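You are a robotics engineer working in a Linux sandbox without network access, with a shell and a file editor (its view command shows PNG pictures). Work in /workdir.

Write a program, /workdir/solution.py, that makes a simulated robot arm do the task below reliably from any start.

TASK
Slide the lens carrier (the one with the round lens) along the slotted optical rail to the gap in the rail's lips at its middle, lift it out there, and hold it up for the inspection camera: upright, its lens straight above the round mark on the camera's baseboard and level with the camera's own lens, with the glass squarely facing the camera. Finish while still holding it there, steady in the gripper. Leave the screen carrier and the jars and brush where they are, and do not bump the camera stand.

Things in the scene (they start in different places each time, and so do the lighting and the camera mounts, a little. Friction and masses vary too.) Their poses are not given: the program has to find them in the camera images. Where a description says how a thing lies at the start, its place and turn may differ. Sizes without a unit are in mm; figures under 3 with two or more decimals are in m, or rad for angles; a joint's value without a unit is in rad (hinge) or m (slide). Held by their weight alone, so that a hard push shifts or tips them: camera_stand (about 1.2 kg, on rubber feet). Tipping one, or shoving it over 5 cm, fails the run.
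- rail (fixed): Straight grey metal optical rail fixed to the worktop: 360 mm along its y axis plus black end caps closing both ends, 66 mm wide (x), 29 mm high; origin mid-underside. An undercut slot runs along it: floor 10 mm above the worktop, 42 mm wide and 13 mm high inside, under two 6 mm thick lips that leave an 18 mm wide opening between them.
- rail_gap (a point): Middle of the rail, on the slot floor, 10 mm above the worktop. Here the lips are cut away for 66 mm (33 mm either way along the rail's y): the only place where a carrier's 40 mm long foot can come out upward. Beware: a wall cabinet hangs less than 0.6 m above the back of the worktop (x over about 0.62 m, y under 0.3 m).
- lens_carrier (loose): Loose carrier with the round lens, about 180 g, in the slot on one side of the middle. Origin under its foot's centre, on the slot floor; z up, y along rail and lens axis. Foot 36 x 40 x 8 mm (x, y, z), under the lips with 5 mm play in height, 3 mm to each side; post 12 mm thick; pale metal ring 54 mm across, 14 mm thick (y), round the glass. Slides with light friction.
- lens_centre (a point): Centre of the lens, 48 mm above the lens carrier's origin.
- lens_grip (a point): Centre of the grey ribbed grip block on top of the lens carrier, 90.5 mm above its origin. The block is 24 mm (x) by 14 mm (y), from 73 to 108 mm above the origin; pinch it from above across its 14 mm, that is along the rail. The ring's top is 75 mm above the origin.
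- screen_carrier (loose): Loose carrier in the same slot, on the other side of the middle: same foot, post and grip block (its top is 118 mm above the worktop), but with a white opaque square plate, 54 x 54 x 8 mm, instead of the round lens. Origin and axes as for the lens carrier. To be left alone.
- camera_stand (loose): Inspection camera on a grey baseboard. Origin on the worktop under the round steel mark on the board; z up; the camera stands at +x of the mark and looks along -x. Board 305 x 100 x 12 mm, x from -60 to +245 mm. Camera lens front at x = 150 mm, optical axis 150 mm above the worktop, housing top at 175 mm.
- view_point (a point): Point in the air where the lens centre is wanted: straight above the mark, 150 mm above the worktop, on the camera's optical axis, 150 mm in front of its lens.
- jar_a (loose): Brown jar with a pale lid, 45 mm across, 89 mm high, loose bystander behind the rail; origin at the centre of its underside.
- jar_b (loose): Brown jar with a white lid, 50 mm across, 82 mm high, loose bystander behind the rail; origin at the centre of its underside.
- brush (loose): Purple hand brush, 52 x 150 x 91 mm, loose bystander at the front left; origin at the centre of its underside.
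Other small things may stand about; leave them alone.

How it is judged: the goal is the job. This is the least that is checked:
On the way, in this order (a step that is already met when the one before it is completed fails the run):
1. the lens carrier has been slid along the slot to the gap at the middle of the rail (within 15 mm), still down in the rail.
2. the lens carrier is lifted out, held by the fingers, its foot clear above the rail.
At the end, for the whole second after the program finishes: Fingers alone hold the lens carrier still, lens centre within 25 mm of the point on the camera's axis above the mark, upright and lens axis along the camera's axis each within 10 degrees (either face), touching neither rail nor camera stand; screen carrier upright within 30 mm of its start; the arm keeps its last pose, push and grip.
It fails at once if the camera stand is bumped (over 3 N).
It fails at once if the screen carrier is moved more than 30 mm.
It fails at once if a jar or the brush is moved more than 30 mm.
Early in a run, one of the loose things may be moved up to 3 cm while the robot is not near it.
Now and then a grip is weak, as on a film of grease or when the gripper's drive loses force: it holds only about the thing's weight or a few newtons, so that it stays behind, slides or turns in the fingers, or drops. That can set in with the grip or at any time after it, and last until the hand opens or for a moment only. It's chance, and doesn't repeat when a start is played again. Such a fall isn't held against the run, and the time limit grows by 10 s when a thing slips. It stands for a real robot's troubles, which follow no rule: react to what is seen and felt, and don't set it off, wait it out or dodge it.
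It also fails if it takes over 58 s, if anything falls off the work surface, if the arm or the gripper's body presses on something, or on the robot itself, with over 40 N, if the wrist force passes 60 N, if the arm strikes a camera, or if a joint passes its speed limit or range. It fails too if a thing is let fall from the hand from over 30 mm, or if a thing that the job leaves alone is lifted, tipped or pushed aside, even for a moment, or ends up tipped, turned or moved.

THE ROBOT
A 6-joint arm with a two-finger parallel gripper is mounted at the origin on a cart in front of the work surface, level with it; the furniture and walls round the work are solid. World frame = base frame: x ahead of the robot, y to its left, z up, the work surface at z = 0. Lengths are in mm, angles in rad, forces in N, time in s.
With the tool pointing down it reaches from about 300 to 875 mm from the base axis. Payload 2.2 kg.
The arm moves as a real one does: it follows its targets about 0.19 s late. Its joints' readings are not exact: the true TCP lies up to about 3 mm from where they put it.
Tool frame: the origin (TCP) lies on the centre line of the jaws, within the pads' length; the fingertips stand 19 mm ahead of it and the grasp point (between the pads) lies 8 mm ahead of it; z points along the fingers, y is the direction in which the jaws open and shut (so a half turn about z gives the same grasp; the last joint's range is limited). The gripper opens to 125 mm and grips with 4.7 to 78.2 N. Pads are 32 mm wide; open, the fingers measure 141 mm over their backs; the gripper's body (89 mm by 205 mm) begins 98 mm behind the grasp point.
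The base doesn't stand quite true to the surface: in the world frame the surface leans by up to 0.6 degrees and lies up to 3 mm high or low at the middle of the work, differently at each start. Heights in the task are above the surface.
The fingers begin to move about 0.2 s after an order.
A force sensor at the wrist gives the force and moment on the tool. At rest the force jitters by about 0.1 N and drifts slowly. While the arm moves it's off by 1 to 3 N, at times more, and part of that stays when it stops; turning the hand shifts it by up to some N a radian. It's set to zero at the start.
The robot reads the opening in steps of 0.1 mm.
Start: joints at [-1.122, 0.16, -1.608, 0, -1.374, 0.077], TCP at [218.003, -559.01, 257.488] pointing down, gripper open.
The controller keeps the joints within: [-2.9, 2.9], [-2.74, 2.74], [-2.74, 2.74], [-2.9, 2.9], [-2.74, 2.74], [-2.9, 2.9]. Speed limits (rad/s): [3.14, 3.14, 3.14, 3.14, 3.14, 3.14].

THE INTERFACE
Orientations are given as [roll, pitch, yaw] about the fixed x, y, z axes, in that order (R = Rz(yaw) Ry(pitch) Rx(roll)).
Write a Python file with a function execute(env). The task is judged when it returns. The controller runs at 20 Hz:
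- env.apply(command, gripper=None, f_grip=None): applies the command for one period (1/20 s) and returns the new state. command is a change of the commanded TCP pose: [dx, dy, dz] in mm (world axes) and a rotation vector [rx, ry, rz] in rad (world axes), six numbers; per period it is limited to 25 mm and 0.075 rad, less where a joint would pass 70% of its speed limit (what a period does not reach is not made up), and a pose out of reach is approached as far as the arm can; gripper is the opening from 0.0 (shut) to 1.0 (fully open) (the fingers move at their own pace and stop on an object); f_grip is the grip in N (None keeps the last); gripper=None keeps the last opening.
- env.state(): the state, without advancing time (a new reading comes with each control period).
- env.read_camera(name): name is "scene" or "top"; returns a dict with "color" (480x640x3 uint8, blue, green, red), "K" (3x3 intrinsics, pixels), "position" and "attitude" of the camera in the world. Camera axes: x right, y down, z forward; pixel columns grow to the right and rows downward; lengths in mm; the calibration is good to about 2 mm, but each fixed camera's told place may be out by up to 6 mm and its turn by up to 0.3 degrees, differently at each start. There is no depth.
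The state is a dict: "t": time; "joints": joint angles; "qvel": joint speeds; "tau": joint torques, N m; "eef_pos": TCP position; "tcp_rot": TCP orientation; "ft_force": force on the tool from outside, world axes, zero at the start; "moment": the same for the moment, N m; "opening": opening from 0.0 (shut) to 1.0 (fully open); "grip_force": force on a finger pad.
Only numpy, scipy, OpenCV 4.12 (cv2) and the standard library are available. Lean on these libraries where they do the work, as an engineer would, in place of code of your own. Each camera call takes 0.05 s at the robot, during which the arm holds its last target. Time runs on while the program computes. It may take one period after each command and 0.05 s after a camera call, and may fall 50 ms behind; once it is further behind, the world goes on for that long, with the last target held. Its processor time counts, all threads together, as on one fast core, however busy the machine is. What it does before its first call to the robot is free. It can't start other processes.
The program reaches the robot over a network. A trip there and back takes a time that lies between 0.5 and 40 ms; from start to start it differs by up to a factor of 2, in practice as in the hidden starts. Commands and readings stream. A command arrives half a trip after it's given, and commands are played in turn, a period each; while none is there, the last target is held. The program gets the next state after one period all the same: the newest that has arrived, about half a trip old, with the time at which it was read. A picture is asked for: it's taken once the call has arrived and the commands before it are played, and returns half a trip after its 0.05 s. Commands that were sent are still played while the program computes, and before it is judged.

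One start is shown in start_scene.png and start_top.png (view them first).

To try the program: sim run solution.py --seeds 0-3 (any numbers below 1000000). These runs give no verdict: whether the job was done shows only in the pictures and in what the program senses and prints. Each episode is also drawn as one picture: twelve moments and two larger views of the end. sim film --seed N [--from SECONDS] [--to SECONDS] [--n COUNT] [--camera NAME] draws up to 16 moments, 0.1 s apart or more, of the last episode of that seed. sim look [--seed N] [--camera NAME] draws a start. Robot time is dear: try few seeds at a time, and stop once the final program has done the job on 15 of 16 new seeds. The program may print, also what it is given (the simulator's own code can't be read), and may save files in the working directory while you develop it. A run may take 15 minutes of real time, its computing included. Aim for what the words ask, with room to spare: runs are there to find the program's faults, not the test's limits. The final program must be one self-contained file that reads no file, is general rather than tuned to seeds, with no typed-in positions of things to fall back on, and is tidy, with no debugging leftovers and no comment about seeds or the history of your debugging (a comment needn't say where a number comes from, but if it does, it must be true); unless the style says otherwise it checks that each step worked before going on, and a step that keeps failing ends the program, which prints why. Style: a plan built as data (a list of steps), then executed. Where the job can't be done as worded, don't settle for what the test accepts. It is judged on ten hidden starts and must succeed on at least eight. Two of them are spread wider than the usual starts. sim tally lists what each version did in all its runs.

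View /workdir/start_scene.png

View /workdir/start_top.png

```bash
cd /workdir; ls -la; sim --help; sim run --help; sim look --help; sim film --help; nproc; python3 -c "import matplotlib; print(matplotlib.__version__)"
```

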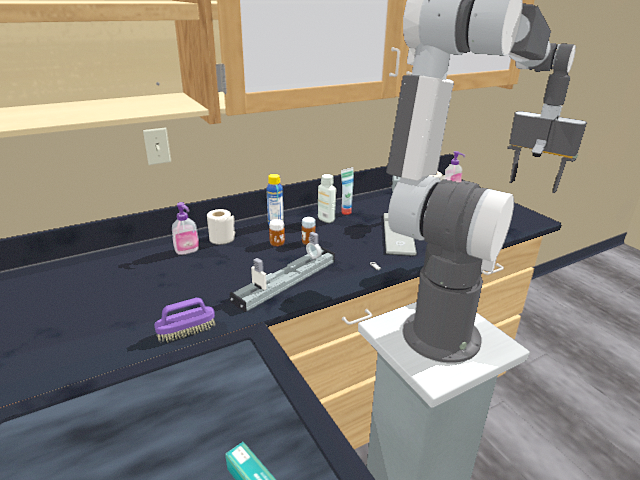

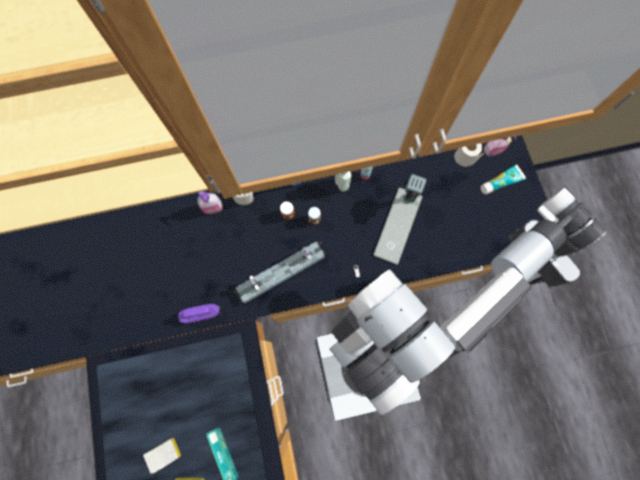

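```text
total 960
drwxr-xr-x  3 agent agent   4096 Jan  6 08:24 .
drwxr-xr-x 23 root  root    4096 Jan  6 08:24 ..
drwxr-xr-x  2 agent agent   4096 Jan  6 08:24 pics
-rw-r--r--  1 agent agent 473829 Jan  1  1970 start_scene.png
-rw-r--r--  1 agent agent 493868 Jan  1  1970 start_top.png
usage: sim [-h] {run,look,film,tally} ...

positional arguments:
  {run,look,film,tally}

options:
  -h, --help            show this help message and exit
usage: sim run [-h] [--seeds SEEDS] [--film] program

positional arguments:
  program

options:
  -h, --help     show this help message and exit
  --seeds SEEDS
  --film
usage: sim look [-h] [--seed SEED] [--camera CAMERA]

options:
  -h, --help       show this help message and exit
  --seed SEED
  --camera CAMERA
usage: sim film [-h] [--seed SEED] [--from START] [--to STOP] [--n N]
                [--camera CAMERA]

options:
  -h, --help       show this help message and exit
  --seed SEED
  --from START
  --to STOP
  --n N
  --camera CAMERA
4
Traceback (most recent call last):
  File "<string>", line 1, in <module>
    import matplotlib; print(matplotlib.__version__)
    ^^^^^^^^^^^^^^^^^
ModuleNotFoundError: No module named 'matplotlib'
```

```bash
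cd /workdir; mkdir -p data; cat > cap.py <<'E'
import numpy as np, pickle, time, os
def execute(env):
    s=env.state(); print(s)
    out={'state':s}
    for n in ('scene','top'):
        out[n]=[env.read_camera(n) for i in range(3)]
        c=out[n][0]; print(n,c['K'],c['position'],c['attitude'], env.state()['t'])
    k=len(os.listdir('data'))
    pickle.dump(out,open('data/c%d_%d.pkl'%(k,os.getpid()),'wb'))
E
sim run cap.py --seeds 0; ls data pics; for s in 1 2 3; do sim look --seed $s; done; ls pics
```

```text
seed 0: ran (1.72 s)
  peaks (forces smoothed over 0.04 s; joint_speed as a share of its limit): {'wrist_N': 0.13, 'joint_speed': 0.0}
  printed:
    {'t': 0.0, 'joints': array([-1.12222843,  0.16012549, -1.61811732,  0.00244161, -1.37381245,
            0.07668153]), 'qvel': array([ 6.62571200e-04,  2.47532068e-04, -9.55560812e-04, -1.66649886e-04,
           -1.49114186e-03,  4.57031820e-05]), 'tau': array([-1.27211143e-01, -4.38400263e+01,  3.02554088e+01, -1.84713077e+00,
           -1.11286003e-01,  2.59917528e-03]), 'eef_pos': array([ 216.65403889, -554.03986363,  251.84453652]), 'tcp_rot': array([-3.14001186,  0.01061547, -1.19939195]), 'ft_force': array([0., 0., 0.]), 'moment': array([-6.94845687e-05, -9.77670080e-04,  5.91402799e-04]), 'grip_force': 0.0, 'opening': 0.9999840051183622}
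    scene [[462.0967454    0.         318.79270635]
     [  0.         462.0967454  230.72093163]
     [  0.           0.           1.        ]] [-637.71029625  738.21769479  802.51688615] [-2.06013936  0.03018892 -2.12079631] 0.2
    top [[434.45689665   0.         318.68699224]
     [  0.         434.45689665 235.92417714]
     [  0.           0.           1.        ]] [ 123.50573303  179.81439533 1672.55794665] [-2.88882255  0.00384391 -1.76933748] 0.4083
1 run
data:
c0_876.pkl

pics:
picture: /workdir/pics/look_1.png
picture: /workdir/pics/look_2.png
picture: /workdir/pics/look_3.png
look_1.png
look_2.png
look_3.png
```

View /workdir/pics/look_1.png

View /workdir/pics/look_2.png

View /workdir/pics/look_3.png

```bash
cd /workdir; cat > z.py <<'E'
import pickle,cv2,numpy as np,glob
d=pickle.load(open(glob.glob('data/c0*')[0],'rb'))
a=d['scene'][0]['color'];b=d['top'][0]['color']
print(np.std(a.astype(float)-d['scene'][1]['color']),np.std(b.astype(float)-d['top'][1]['color']))
cv2.imwrite('pics/z.png',np.vstack([cv2.resize(a[170:330,200:460],None,fx=5,fy=5,interpolation=cv2.INTER_CUBIC),cv2.resize(b[160:320,200:460],None,fx=5,fy=5,interpolation=cv2.INTER_CUBIC)]))
E
python3 z.py
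```

View /workdir/pics/z.png

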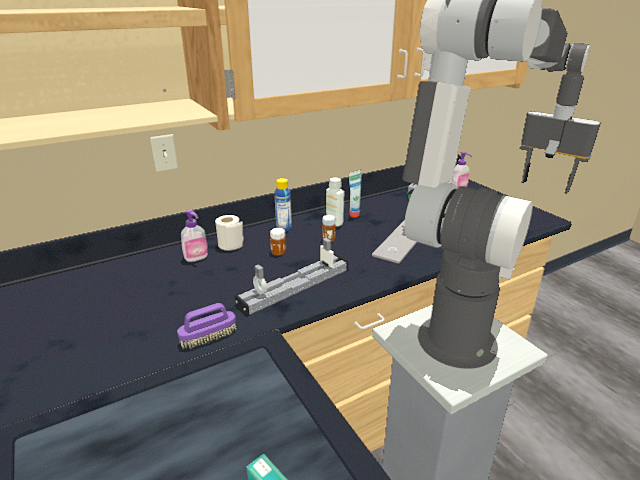

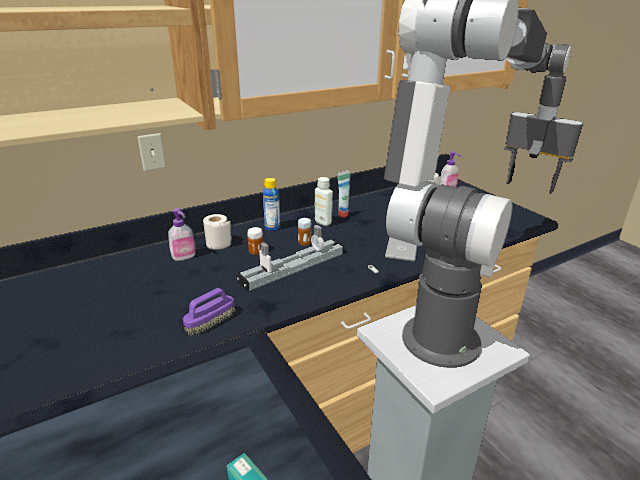

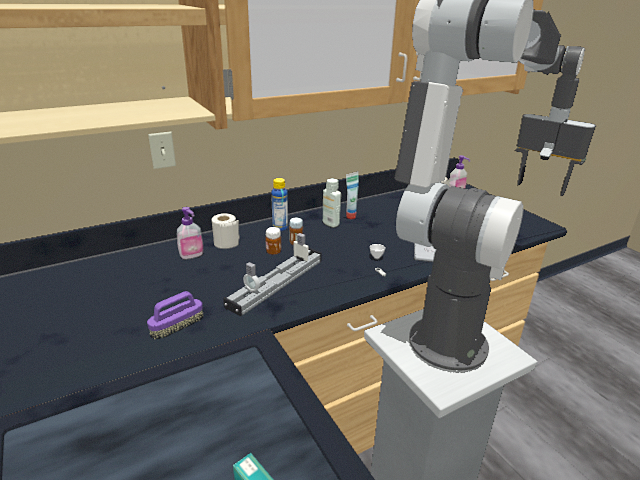

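```text
2.521028218720947 3.270088210035726
```

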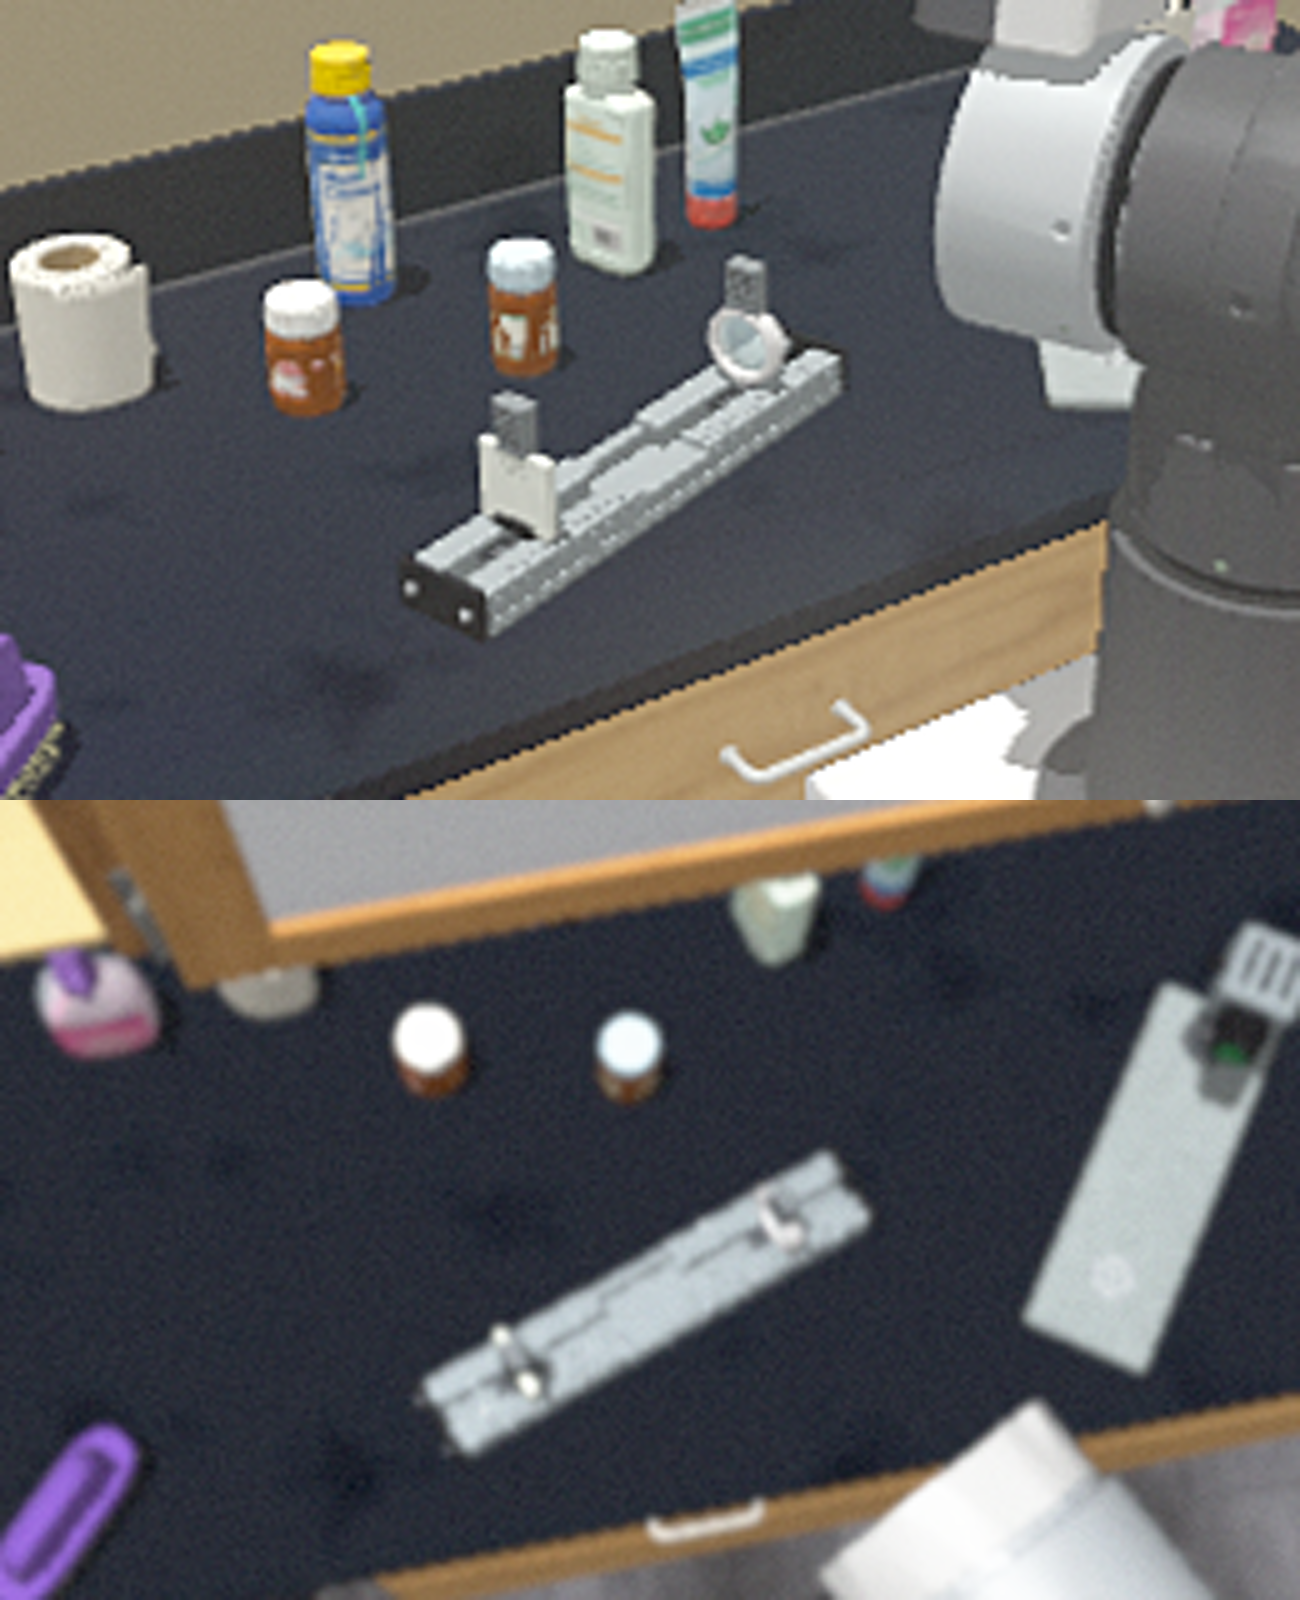

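```bash
cd /workdir; cat > cap.py <<'E'
import numpy as np, pickle, time, os
def execute(env):
    s=env.state()
    out={'state':s}
    for n in ('scene','top'):
        out[n]=[env.read_camera(n) for i in range(2)]
    k='%d'%(out['top'][0]['position'][0]*1000)
    print(k,out['scene'][0]['position'],out['top'][0]['position'])
    pickle.dump(out,open('data/c_%s.pkl'%k,'wb'))
E
sim run cap.py --seeds 1-11 | grep -v -e peaks -e printed; sim look --seed 1 --camera foo
```

```text
seed 1: ran (1.57 s)
    136789 [-615.02763848  761.49812262  807.53907089] [ 136.78988107  179.34410813 1667.78033183]
seed 2: ran (1.57 s)
    106283 [-643.93236501  736.78556362  806.49170657] [ 106.28397654  159.1580692  1692.89117971]
seed 3: ran (1.61 s)
    107778 [-640.92742622  751.73925627  797.04507403] [ 107.77859398  165.62720652 1682.55870076]
seed 4: ran (1.56 s)
    134952 [-621.62117812  766.31533269  828.80344186] [ 134.95267479  179.57256209 1666.47431079]
seed 5: ran (1.58 s)
    99916 [-630.79935053  763.4620693   802.43863072] [  99.91652518  162.28842274 1691.29964913]
seed 6: ran (1.59 s)
    119461 [-614.22025613  769.10701776  832.98386492] [ 119.461818    155.15132245 1697.66396503]
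seed 7: ran (1.57 s)
    116526 [-655.499455    742.89531751  794.25738885] [ 116.52646411  173.86437296 1661.84027571]
seed 8: ran (1.59 s)
    104332 [-649.87296356  762.81541785  819.42285378] [ 104.33284997  184.67681347 1684.37959349]
seed 9: ran (1.57 s)
    108561 [-635.94481112  777.70119885  801.12674246] [ 108.56153596  178.06684963 1690.35805358]
seed 10: ran (1.57 s)
    123751 [-645.56956109  760.78961032  806.8488676 ] [ 123.75154609  166.66240606 1699.66965548]
seed 11: ran (1.59 s)
    94058 [-653.69964801  769.07364895  807.51813636] [  94.0584435   180.79073375 1658.17036862]
11 run
refused: cameras: scene, top
```

```bash
cd /workdir; i=1; for k in 136789 106283 107778 134952 99916 119461 116526 104332 108561 123751 94058; do mv data/c_$k.pkl data/s$i.pkl; i=$((i+1)); done; mv data/c0_* data/s0.pkl
cat > z.py <<'E'
import pickle,cv2,numpy as np,glob
from scipy.spatial.transform import Rotation as Ro
def proj(c,P):
    R=Ro.from_euler('xyz',c['attitude']).as_matrix(); q=(P-c['position'])@R@c['K'].T; return q[...,:2]/q[...,2:]
T=[];S=[]
for i in range(12):
    d=pickle.load(open(f'data/s{i}.pkl','rb'))
    X,Y=np.meshgrid(np.arange(850,200,-2.),np.arange(600,-650,-2.),indexing='ij')
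    uv=proj(d['top'][0],np.dstack([X,Y,X*0+20])).astype('f4')
    im=cv2.remap(d['top'][0]['color'],uv,None,cv2.INTER_CUBIC)
    for x in range(300,850,100): cv2.line(im,(0,(850-x)//2),(8,(850-x)//2),(0,0,255))
    T.append(im)
    u=proj(d['scene'][0],np.array([460,150,40.])).astype(int)
    S.append(cv2.resize(d['scene'][0]['color'][u[1]-45:u[1]+40,u[0]-75:u[0]+75],None,fx=4,fy=4,interpolation=cv2.INTER_CUBIC))
g=lambda T:np.vstack([np.hstack(T[i:i+3]) for i in range(0,12,3)])
cv2.imwrite('pics/z.png',g(T));cv2.imwrite('pics/z2.png',g(S))
E
python3 z.py
```

View /workdir/pics/z.png

View /workdir/pics/z2.png

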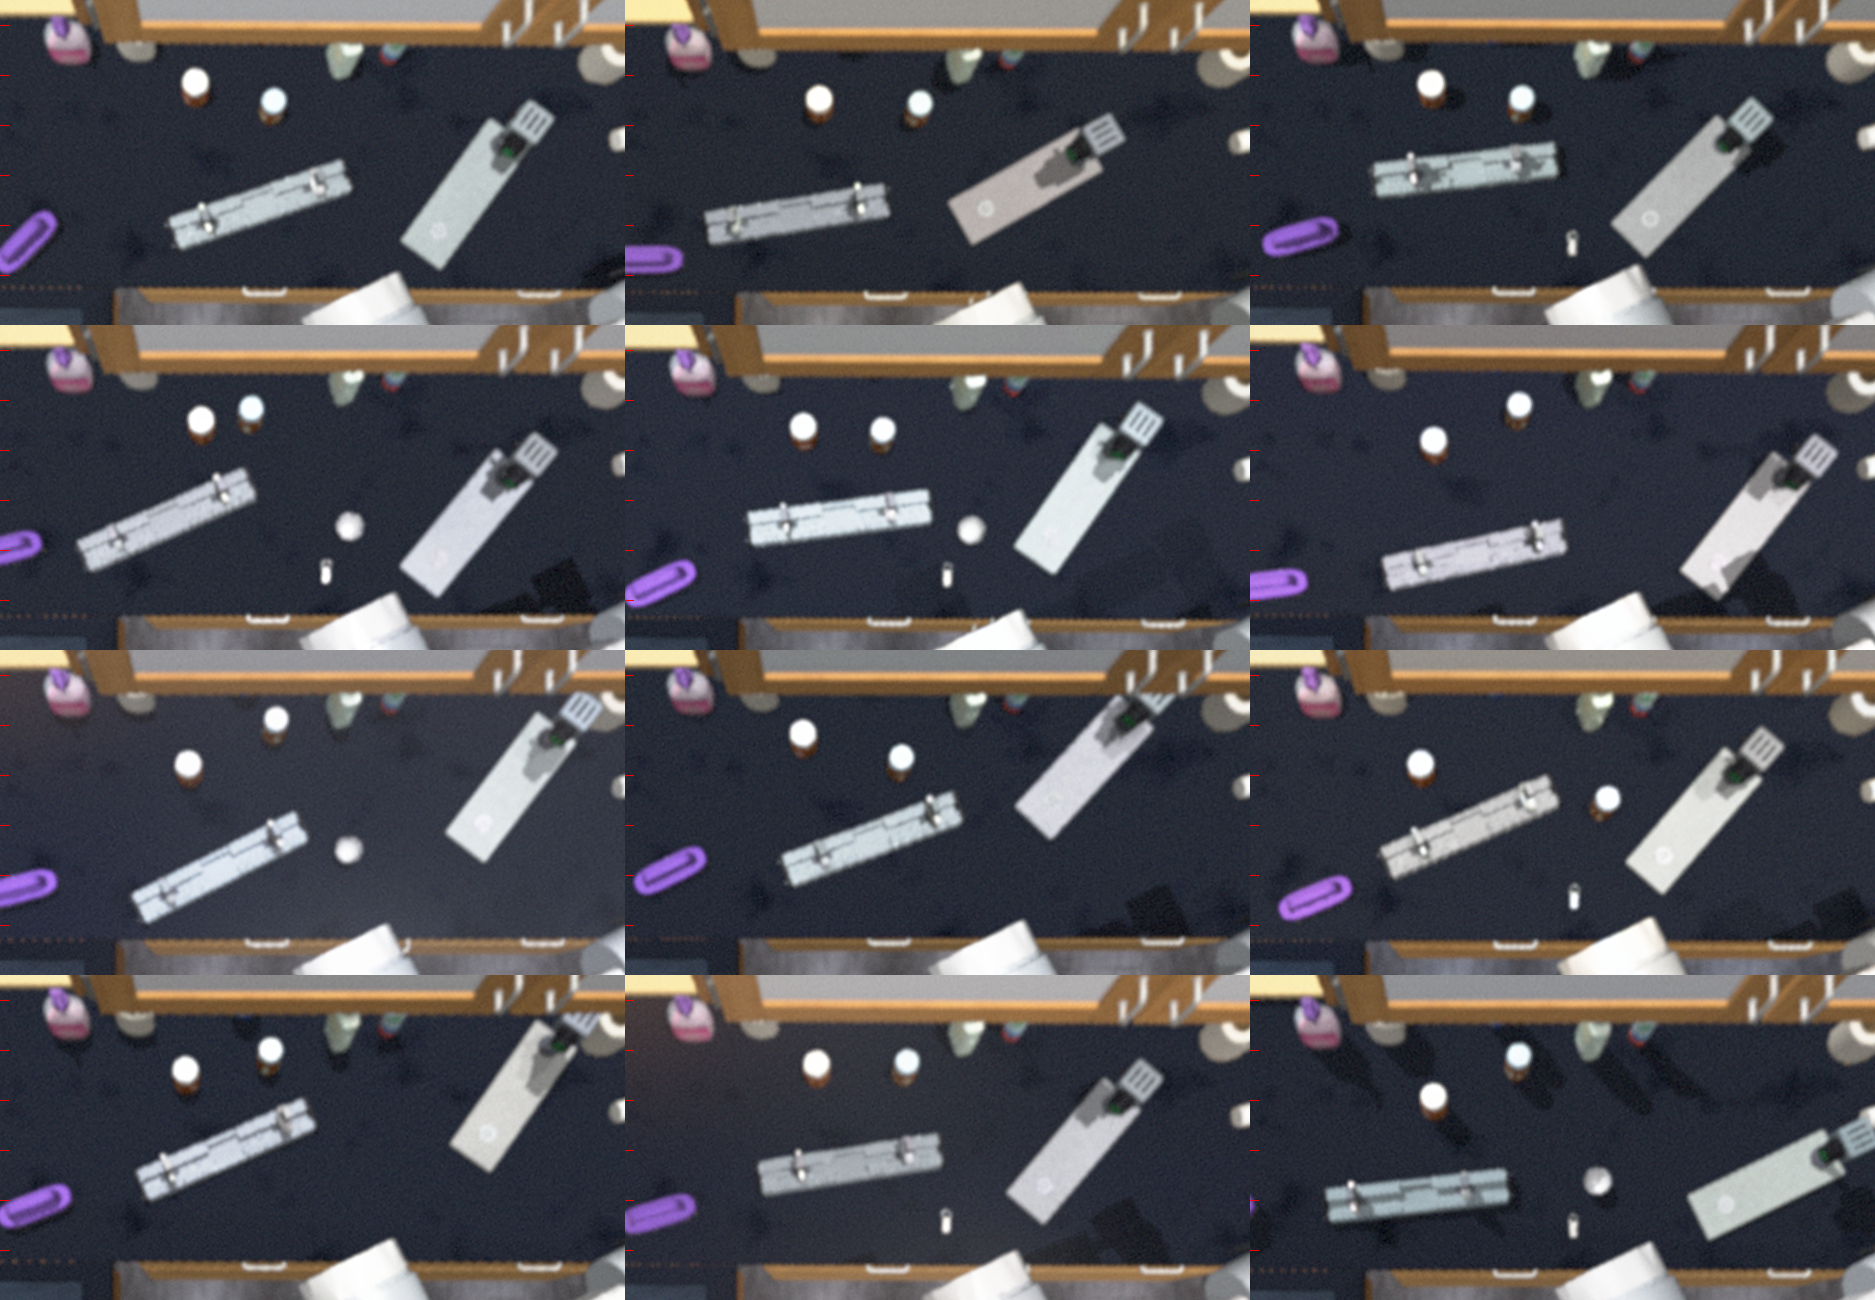

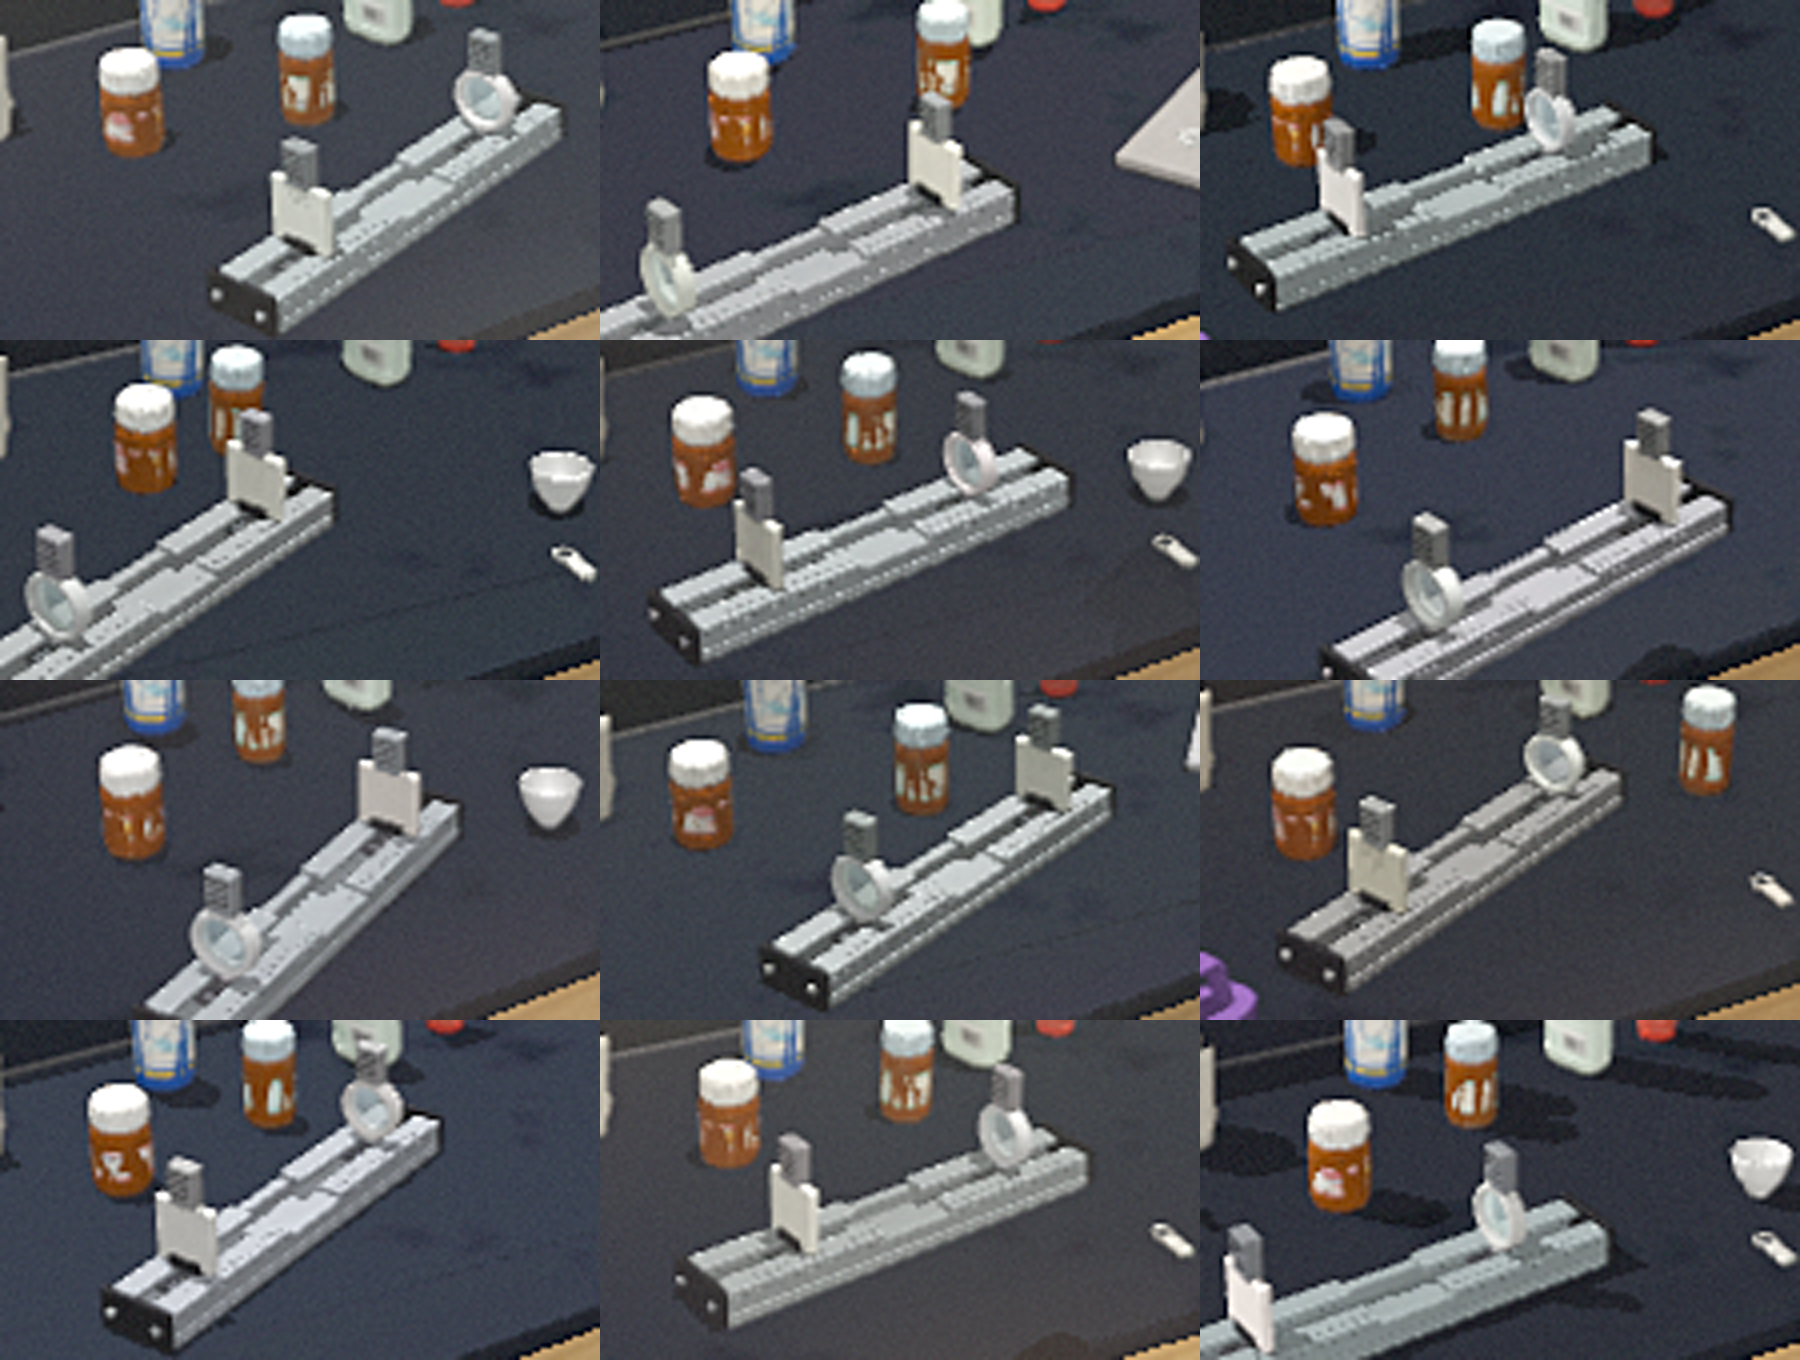

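```bash
cd /workdir; cat > vis.py <<'E'
import cv2
import numpy as np
from scipy.optimize import minimize
from scipy.spatial.transform import Rotation

cv2.setNumThreads(1)

RAIL_SIZE = (66.0, 360.0, 29.0)
SLOT_FLOOR = 10.0
GAP_HALF = 33.0
BOARD_X, BOARD_HALF, BOARD_TOP = (-60.0, 245.0), 50.0, 12.0
RING_RADIUS, LENS_Z, GRIP_Z = 27.0, 48.0, 90.5
SEARCH_X, SEARCH_Y = (250.0, 850.0), (-700.0, 650.0)

class Failure(Exception):
    pass

def yaw_matrix(yaw):
    c, s = np.cos(yaw), np.sin(yaw)
    return np.array([[c, -s, 0.0], [s, c, 0.0], [0.0, 0.0, 1.0]])

def place(pose, points):
    """World coordinates of points given in the frame of a planar pose (x, y, yaw)."""
    return np.asarray(points, float) @ yaw_matrix(pose[2]).T + [pose[0], pose[1], 0.0]

def sample(image, uv):
    flat = np.ascontiguousarray(uv, np.float32).reshape(-1, uv.shape[-2], 2)
    values = cv2.remap(image, flat, None, cv2.INTER_LINEAR, borderMode=cv2.BORDER_REPLICATE)
    return values.reshape(uv.shape[:-1] + image.shape[2:])

class View:
    def __init__(self, shots):
        self.color = np.mean([s["color"] for s in shots], axis=0, dtype=np.float32)
        self.grey = cv2.GaussianBlur(self.color.min(axis=2), (0, 0), 0.6)
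        self.position = np.array(shots[0]["position"], float)
        self.rotation = Rotation.from_euler("xyz", shots[0]["attitude"]).as_matrix()
        self.K = np.array(shots[0]["K"], float)

    def project(self, points):
        q = (points - self.position) @ self.rotation @ self.K.T
        return q[..., :2] / q[..., 2:]

    def contrast(self, points, outward, tangent):
        """Brightness step, inside minus outside, across model edges."""
        uv = self.project(points)
        t = self.project(points + tangent) - uv
        n = np.stack([t[..., 1], -t[..., 0]], -1) / np.linalg.norm(t, axis=-1, keepdims=True)
        n *= np.sign(np.sum(n * (self.project(points + outward) - uv), -1, keepdims=True))
        return sample(self.grey, uv - n) - sample(self.grey, uv + n)

def edges(*segments):
    """Sample (start, end, outward) segments into points, outward directions and tangents."""
    rows = []
    for a, b, outward in segments:
        a, b = np.array(a, float), np.array(b, float)
        length = np.linalg.norm(b - a)
        rows += [(p, outward, (b - a) / length) for p in np.linspace(a, b, int(length / 3) + 2)]
    return np.array(rows, float).transpose(1, 0, 2)

def rail_edges(view, pose):
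    w, l, h = RAIL_SIZE[0] / 2, RAIL_SIZE[1] / 2, RAIL_SIZE[2]
    near = np.sign((view.position[:2] - pose[:2]) @ yaw_matrix(pose[2])[:2, 0])
    segments = [((near * w, -l + 5, 0), (near * w, l - 5, 0), (near, 0, 0))]
    for s in (-1, 1):
        segments.append(((-near * w, s * (GAP_HALF + 5), h), (-near * w, s * (l - 5), h), (-near, 0, 0)))
        segments += [((x * 13, s * l, h), (x * (w - 3), s * l, h), (0, s, 0)) for x in (-1, 1)] * 2
    return edges(*segments)

def board_edges(view, pose):
    eye = (view.position - [pose[0], pose[1], 0]) @ yaw_matrix(pose[2])
    x0, w = BOARD_X[0], BOARD_HALF
    z = BOARD_TOP * (0.5 if eye[0] < x0 else 1)
    segments = [((x0, -w + 4, z), (x0, w - 4, z), (-1, 0, 0))] * 2
    for s in (-1, 1):
        z = BOARD_TOP * (0.5 if s * eye[1] > w else 1)
        segments.append(((x0 + 4, s * w, z), (170, s * w, z), (0, s, 0)))
    return edges(*segments)

def soft(step):
    return np.sign(step) * np.log1p(np.abs(step) / 25)

def fit_pose(view, model, guess, reach=12.0):
    points, outward, tangent = model(view, guess)
    def score(offsets, yaw):
        R = yaw_matrix(yaw).T
        world = points @ R + np.pad(offsets, ((0, 0), (0, 1)))[:, None]
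        return soft(view.contrast(world, outward @ R, tangent @ R)).mean(axis=1)
    ticks = np.arange(-reach, reach + 1, 3.0)
    grid = guess[:2] + np.stack(np.meshgrid(ticks, ticks), -1).reshape(-1, 2)
    start = np.append(grid[np.argmax(score(grid, guess[2]))], guess[2] * 100)
    best = minimize(lambda p: -score(p[None, :2], p[2] / 100)[0], start, method="Nelder-Mead",
                    options=dict(initial_simplex=start + np.vstack([np.zeros(3), 2 * np.eye(3)]), xatol=0.1, fatol=1e-3))
    return best.x / [1, 1, 100], -best.fun

def bright_map(view, height, cell):
    xs, ys = np.arange(*SEARCH_X, cell), np.arange(*SEARCH_Y, cell)
    X, Y = np.meshgrid(xs, ys)
    grey = sample(view.grey, view.project(np.dstack([X, Y, np.full_like(X, height)])))
    table = np.median(grey)
    return np.clip((grey - table - 15) / 40, 0, 1).astype(np.float32)

def find_slab(view, height, inside, outside, yaws):
    """Coarse pose of a bright rectangle on the dark worktop. Boxes are (x0, x1, y0, y1)."""
    cell = 6.0
    bright = bright_map(view, height, cell)
    ticks = np.arange(-35, 36) * cell
    grid = np.stack(np.meshgrid(ticks, ticks), -1)
    best = (-1, None)
    for yaw in yaws:
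        x, y = (grid @ yaw_matrix(yaw)[:2, :2]).transpose(2, 0, 1)
        core, whole = ((x > b[0]) & (x < b[1]) & (y > b[2]) & (y < b[3]) for b in (inside, outside))
        rim = whole & ~core
        kernel = (core / core.sum() - rim / rim.sum()).astype(np.float32)
        _, top, _, (i, j) = cv2.minMaxLoc(cv2.filter2D(bright, -1, kernel, borderType=cv2.BORDER_CONSTANT))
        if top > best[0]:
            best = (top, np.array([SEARCH_X[0] + i * cell, SEARCH_Y[0] + j * cell, yaw]))
    return best[1], best[0]

def box(x, y, z0, z1):
    return np.array([(i * x / 2, j * y / 2, z) for i in (-1, 1) for j in (-1, 1) for z in (z0, z1)])

def circle(radius, y, count=24):
    a = np.linspace(0, 2 * np.pi, count, endpoint=False)
    return np.stack([radius * np.cos(a), np.full(count, y), LENS_Z + radius * np.sin(a)], 1)

RING = np.vstack([circle(RING_RADIUS, -7), circle(RING_RADIUS, 7)])
PLATE = box(54, 8, LENS_Z - 27, LENS_Z + 27)
BLOCK = box(24, 14, 73, 108)

def outline(view, points, count=48):
    """Evenly spaced pixels on the silhouette of a convex part, and their outward normals."""
    hull = cv2.convexHull(view.project(points).astype(np.float32))[:, 0]
    sides = np.roll(hull, -1, axis=0) - hull
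    lengths = np.linalg.norm(sides, axis=1)
    ends = np.cumsum(lengths)
    at = (np.arange(count) + 0.5) * ends[-1] / count
    k = np.searchsorted(ends, at)
    along = sides[k] / lengths[k, None]
    return hull[k] + along * (at - ends[k] + lengths[k])[:, None], along[:, ::-1] * [1, -1]

def carrier_score(view, kind, R, origins):
    """How well a carrier turned by R fits the picture at each of some nearby origins."""
    middle = origins.mean(axis=0)
    up = R[:, 2] * LENS_Z
    shift = (view.project(origins + up) - view.project(middle + up))[:, None]
    def step(part):
        uv, n = outline(view, part @ R.T + middle)
        return uv, soft(sample(view.grey, uv + shift - 0.8 * n) - sample(view.grey, uv + shift + 0.8 * n))
    _, body = step(RING if kind == "lens" else PLATE)
    uv, block = step(BLOCK)
    free = (uv - view.project(middle + R[:, 2] * 82)) @ (view.project(middle + 2 * up) - view.project(middle + up)) > 0
    face = np.sign((view.position - middle) @ R[:, 1]) * (7 if kind == "lens" else 4)
    def colours(points):
        return sample(view.color, view.project(points @ R.T + middle) + shift)
    rim = colours(circle(23, face))
    middle_ = colours(np.vstack([circle(r, face, 8) for r in (4, 11)]))
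    tint = (middle_[..., 0] - middle_[..., 2]).mean(1) - (rim[..., 0] - rim[..., 2]).mean(1)
    return body.mean(1), np.abs(block[:, free]).mean(1), tint, rim.min(2).mean(1)
E
cat > t1.py <<'E'
from vis import *
import pickle,time
np.set_printoptions(precision=2,suppress=True,linewidth=200)
S=[]
for i in range(12):
    d=pickle.load(open(f'data/s{i}.pkl','rb'))
    t=time.process_time()
    top,sc=View(d['top']),View(d['scene'])
    g,q=find_slab(top,22,(-36,36,-182,182),(-54,54,-200,200),np.radians(np.arange(-90,90,3)))
    r,qr=fit_pose(top,rail_edges,g); r2,q2=fit_pose(sc,rail_edges,r,21)
    g,qb=find_slab(top,12,(-62,130,-52,52),(-85,130,-72,72),np.radians(np.arange(-180,180,4)))
    b,qb2=fit_pose(top,board_edges,g)
    D=[1,1,57.3]
    print(i,r*D,(r2-r)*D,np.array([q,qr,q2]),b*D,np.array([qb,qb2]),round(time.process_time()-t,2))
    R=yaw_matrix(r2[2])
    for side in (-1,1):
      for kind in('lens','screen'):
        res=[]
        for s0 in range(50,170,20):
            L=np.array([(x,side*(s0+y),10+z) for x in(-3,0,3) for y in np.arange(-10,10,1.) for z in (0,)])
            a=np.array(carrier_score(sc,kind,R,place(r2,L)))
            res.append(np.vstack([L.T,a]))
        res=np.hstack(res); k=np.argmax(res[3]+0.5*res[4])
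        print('     ',side,kind,res[:,k])
E
python3 t1.py
```

```text
0 [442.3   81.29  18.73] [-10.98  -5.48  -0.4 ] [0.86 1.42 1.14] [ 389.95 -277.77  -36.09] [0.9 1.5] 0.32
      -1 lens [   0.   -110.     10.      1.2     1.09   15.87  197.16]
      -1 screen [   0.   -110.     10.      0.56    1.09   18.17  204.1 ]
      1 lens [  3.   112.    10.     0.64   1.02  -0.49 174.91]
      1 screen [  3.   113.    10.     0.94   1.07  -0.6  180.23]
1 [423.82 257.36   9.31] [ 2.65 -6.15  0.03] [0.9  1.29 1.29] [ 435.18 -122.35  -60.43] [0.9  1.42] 0.32
      -1 lens [   3.   -128.     10.      0.9     0.88   -1.56  174.75]
      -1 screen [   0.   -124.     10.      1.1     1.1    -1.24  174.93]
      1 lens [  3.   120.    10.     0.86   1.1    7.49 167.94]
      1 screen [  0.   122.    10.     0.56   1.2   10.95 171.23]
2 [512.54 169.85   6.55] [-17.22   7.04  -0.27] [0.82 1.28 1.23] [ 414.01 -199.65  -44.41] [0.91 1.47] 0.32
      -1 lens [  0.   -95.    10.     1.12   1.22   9.52 190.82]
      -1 screen [ -3.   -93.    10.     0.6    1.26  14.67 195.72]
      1 lens [  3.    99.    10.     0.86   1.11  -0.61 183.77]
      1 screen [  3.   101.    10.     1.17   1.    -0.29 190.33]
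3 [462.33 267.74  24.15] [3.02 6.68 0.24] [0.84 1.41 1.22] [ 384.57 -276.12  -39.57] [0.9 1.6] 0.32
      -1 lens [   3.   -123.     10.      0.76    1.     -1.58  146.44]
      -1 screen [   0.   -122.     10.      0.97    1.09   -1.29  153.26]
      1 lens [  0.   107.    10.     0.83   1.16   8.6  164.14]
      1 screen [ -3.   108.    10.     0.42   1.11  10.18 166.16]
4 [466.95 171.66   7.18] [ 8.94 -1.34  0.84] [0.84 1.52 1.28] [ 430.19 -253.94  -35.23] [0.87 1.67] 0.3
      -1 lens [   3.   -101.     10.      0.98    0.94   14.13  177.18]
      -1 screen [   3.   -101.     10.      0.53    0.94   18.54  177.83]
      1 lens [  3.   104.    10.     0.5    0.93  -1.   123.17]
      1 screen [  3.   105.    10.     0.55   1.03  -0.66 130.24]
5 [392.13 152.    12.13] [7.6  1.54 0.48] [0.84 1.47 1.17] [ 378.91 -337.26  -38.13] [0.91 1.56] 0.31
      -1 lens [   0.   -126.     10.      0.72    1.04   -0.32  132.91]
      -1 screen [   0.   -125.     10.      0.98    1.08   -0.23  135.92]
      1 lens [  3.   105.    10.     0.8    1.12   4.74 149.17]
      1 screen [  0.   106.    10.     0.51   1.16   8.65 161.18]
6 [416.57 161.91  27.06] [12.27 -1.26  0.  ] [0.89 1.47 1.17] [ 505.78 -367.98  -37.5 ] [0.89 1.6 ] 0.3
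      -1 lens [   3.   -126.     10.      0.75    1.13   -0.62  161.25]
      -1 screen [   3.   -124.     10.      1.07    1.19   -0.65  163.58]
      1 lens [  3.   115.    10.     0.81   1.21  12.46 173.68]
      1 screen [  0.   117.    10.     0.55   1.18  15.03 177.56]
7 [473.68 107.35  20.67] [-12.24  -0.89  -0.42] [0.86 1.43 1.09] [ 551.75 -258.05  -42.87] [0.89 1.6 ] 0.31
      -1 lens [   0.   -125.     10.      0.65    0.89   -1.08  129.35]
      -1 screen [   0.   -124.     10.      0.91    0.92   -0.9   133.35]
      1 lens [  0.   107.    10.     0.73   0.9    6.59 142.71]
      1 screen [  0.   106.    10.     0.44   0.91   9.75 152.95]
8 [497.75 162.19  23.67] [14.29 -3.01  0.56] [0.85 1.42 1.02] [ 441.65 -228.42  -40.86] [0.88 1.66] 0.31
      -1 lens [   0.   -126.     10.      1.2     0.76   12.75  182.09]
      -1 screen [   3.   -129.     10.      0.74    0.75   13.3   178.18]
      1 lens [  3.   103.    10.     0.51   1.13  -2.39 136.49]
      1 screen [  3.   104.    10.     0.74   1.18  -2.   141.22]
9 [502.32 150.28  23.42] [-11.83   0.7    0.19] [0.87 1.45 1.2 ] [ 536.35 -376.57  -35.33] [0.87 1.56] 0.31
      -1 lens [   0.   -124.     10.      0.96    0.66   17.18  173.01]
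      -1 screen [  -3.   -122.     10.      0.79    0.65   18.35  175.15]
      1 lens [  3.   118.    10.     0.54   1.09  -0.41 156.31]
      1 screen [  3.   119.    10.     0.8    1.18  -0.54 161.49]
10 [473.39 150.74   8.95] [ 5.27 -6.63 -0.16] [0.9  1.26 1.21] [ 431.1  -239.75  -40.31] [0.92 1.52] 0.3
      -1 lens [   0.   -112.     10.      1.01    0.95    6.34  172.25]
      -1 screen [  -3.   -110.     10.      0.7     0.93    8.26  180.11]
      1 lens [  3.    96.    10.     0.79   1.05  -1.68 157.44]
      1 screen [  3.    98.    10.     1.02   1.1   -1.16 162.57]
11 [411.08 265.86   6.18] [-3.57  4.3   0.7 ] [0.88 1.27 1.37] [ 393.14 -352.01  -64.01] [0.89 1.54] 0.31
      -1 lens [  0.   -94.    10.     1.08   1.18   8.1  190.63]
      -1 screen [ -3.   -92.    10.     0.64   1.18  14.25 193.48]
      1 lens [  0.   121.    10.     0.85   0.93  -1.67 192.65]
      1 screen [  3.   122.    10.     1.22   1.01  -0.87 204.61]
```

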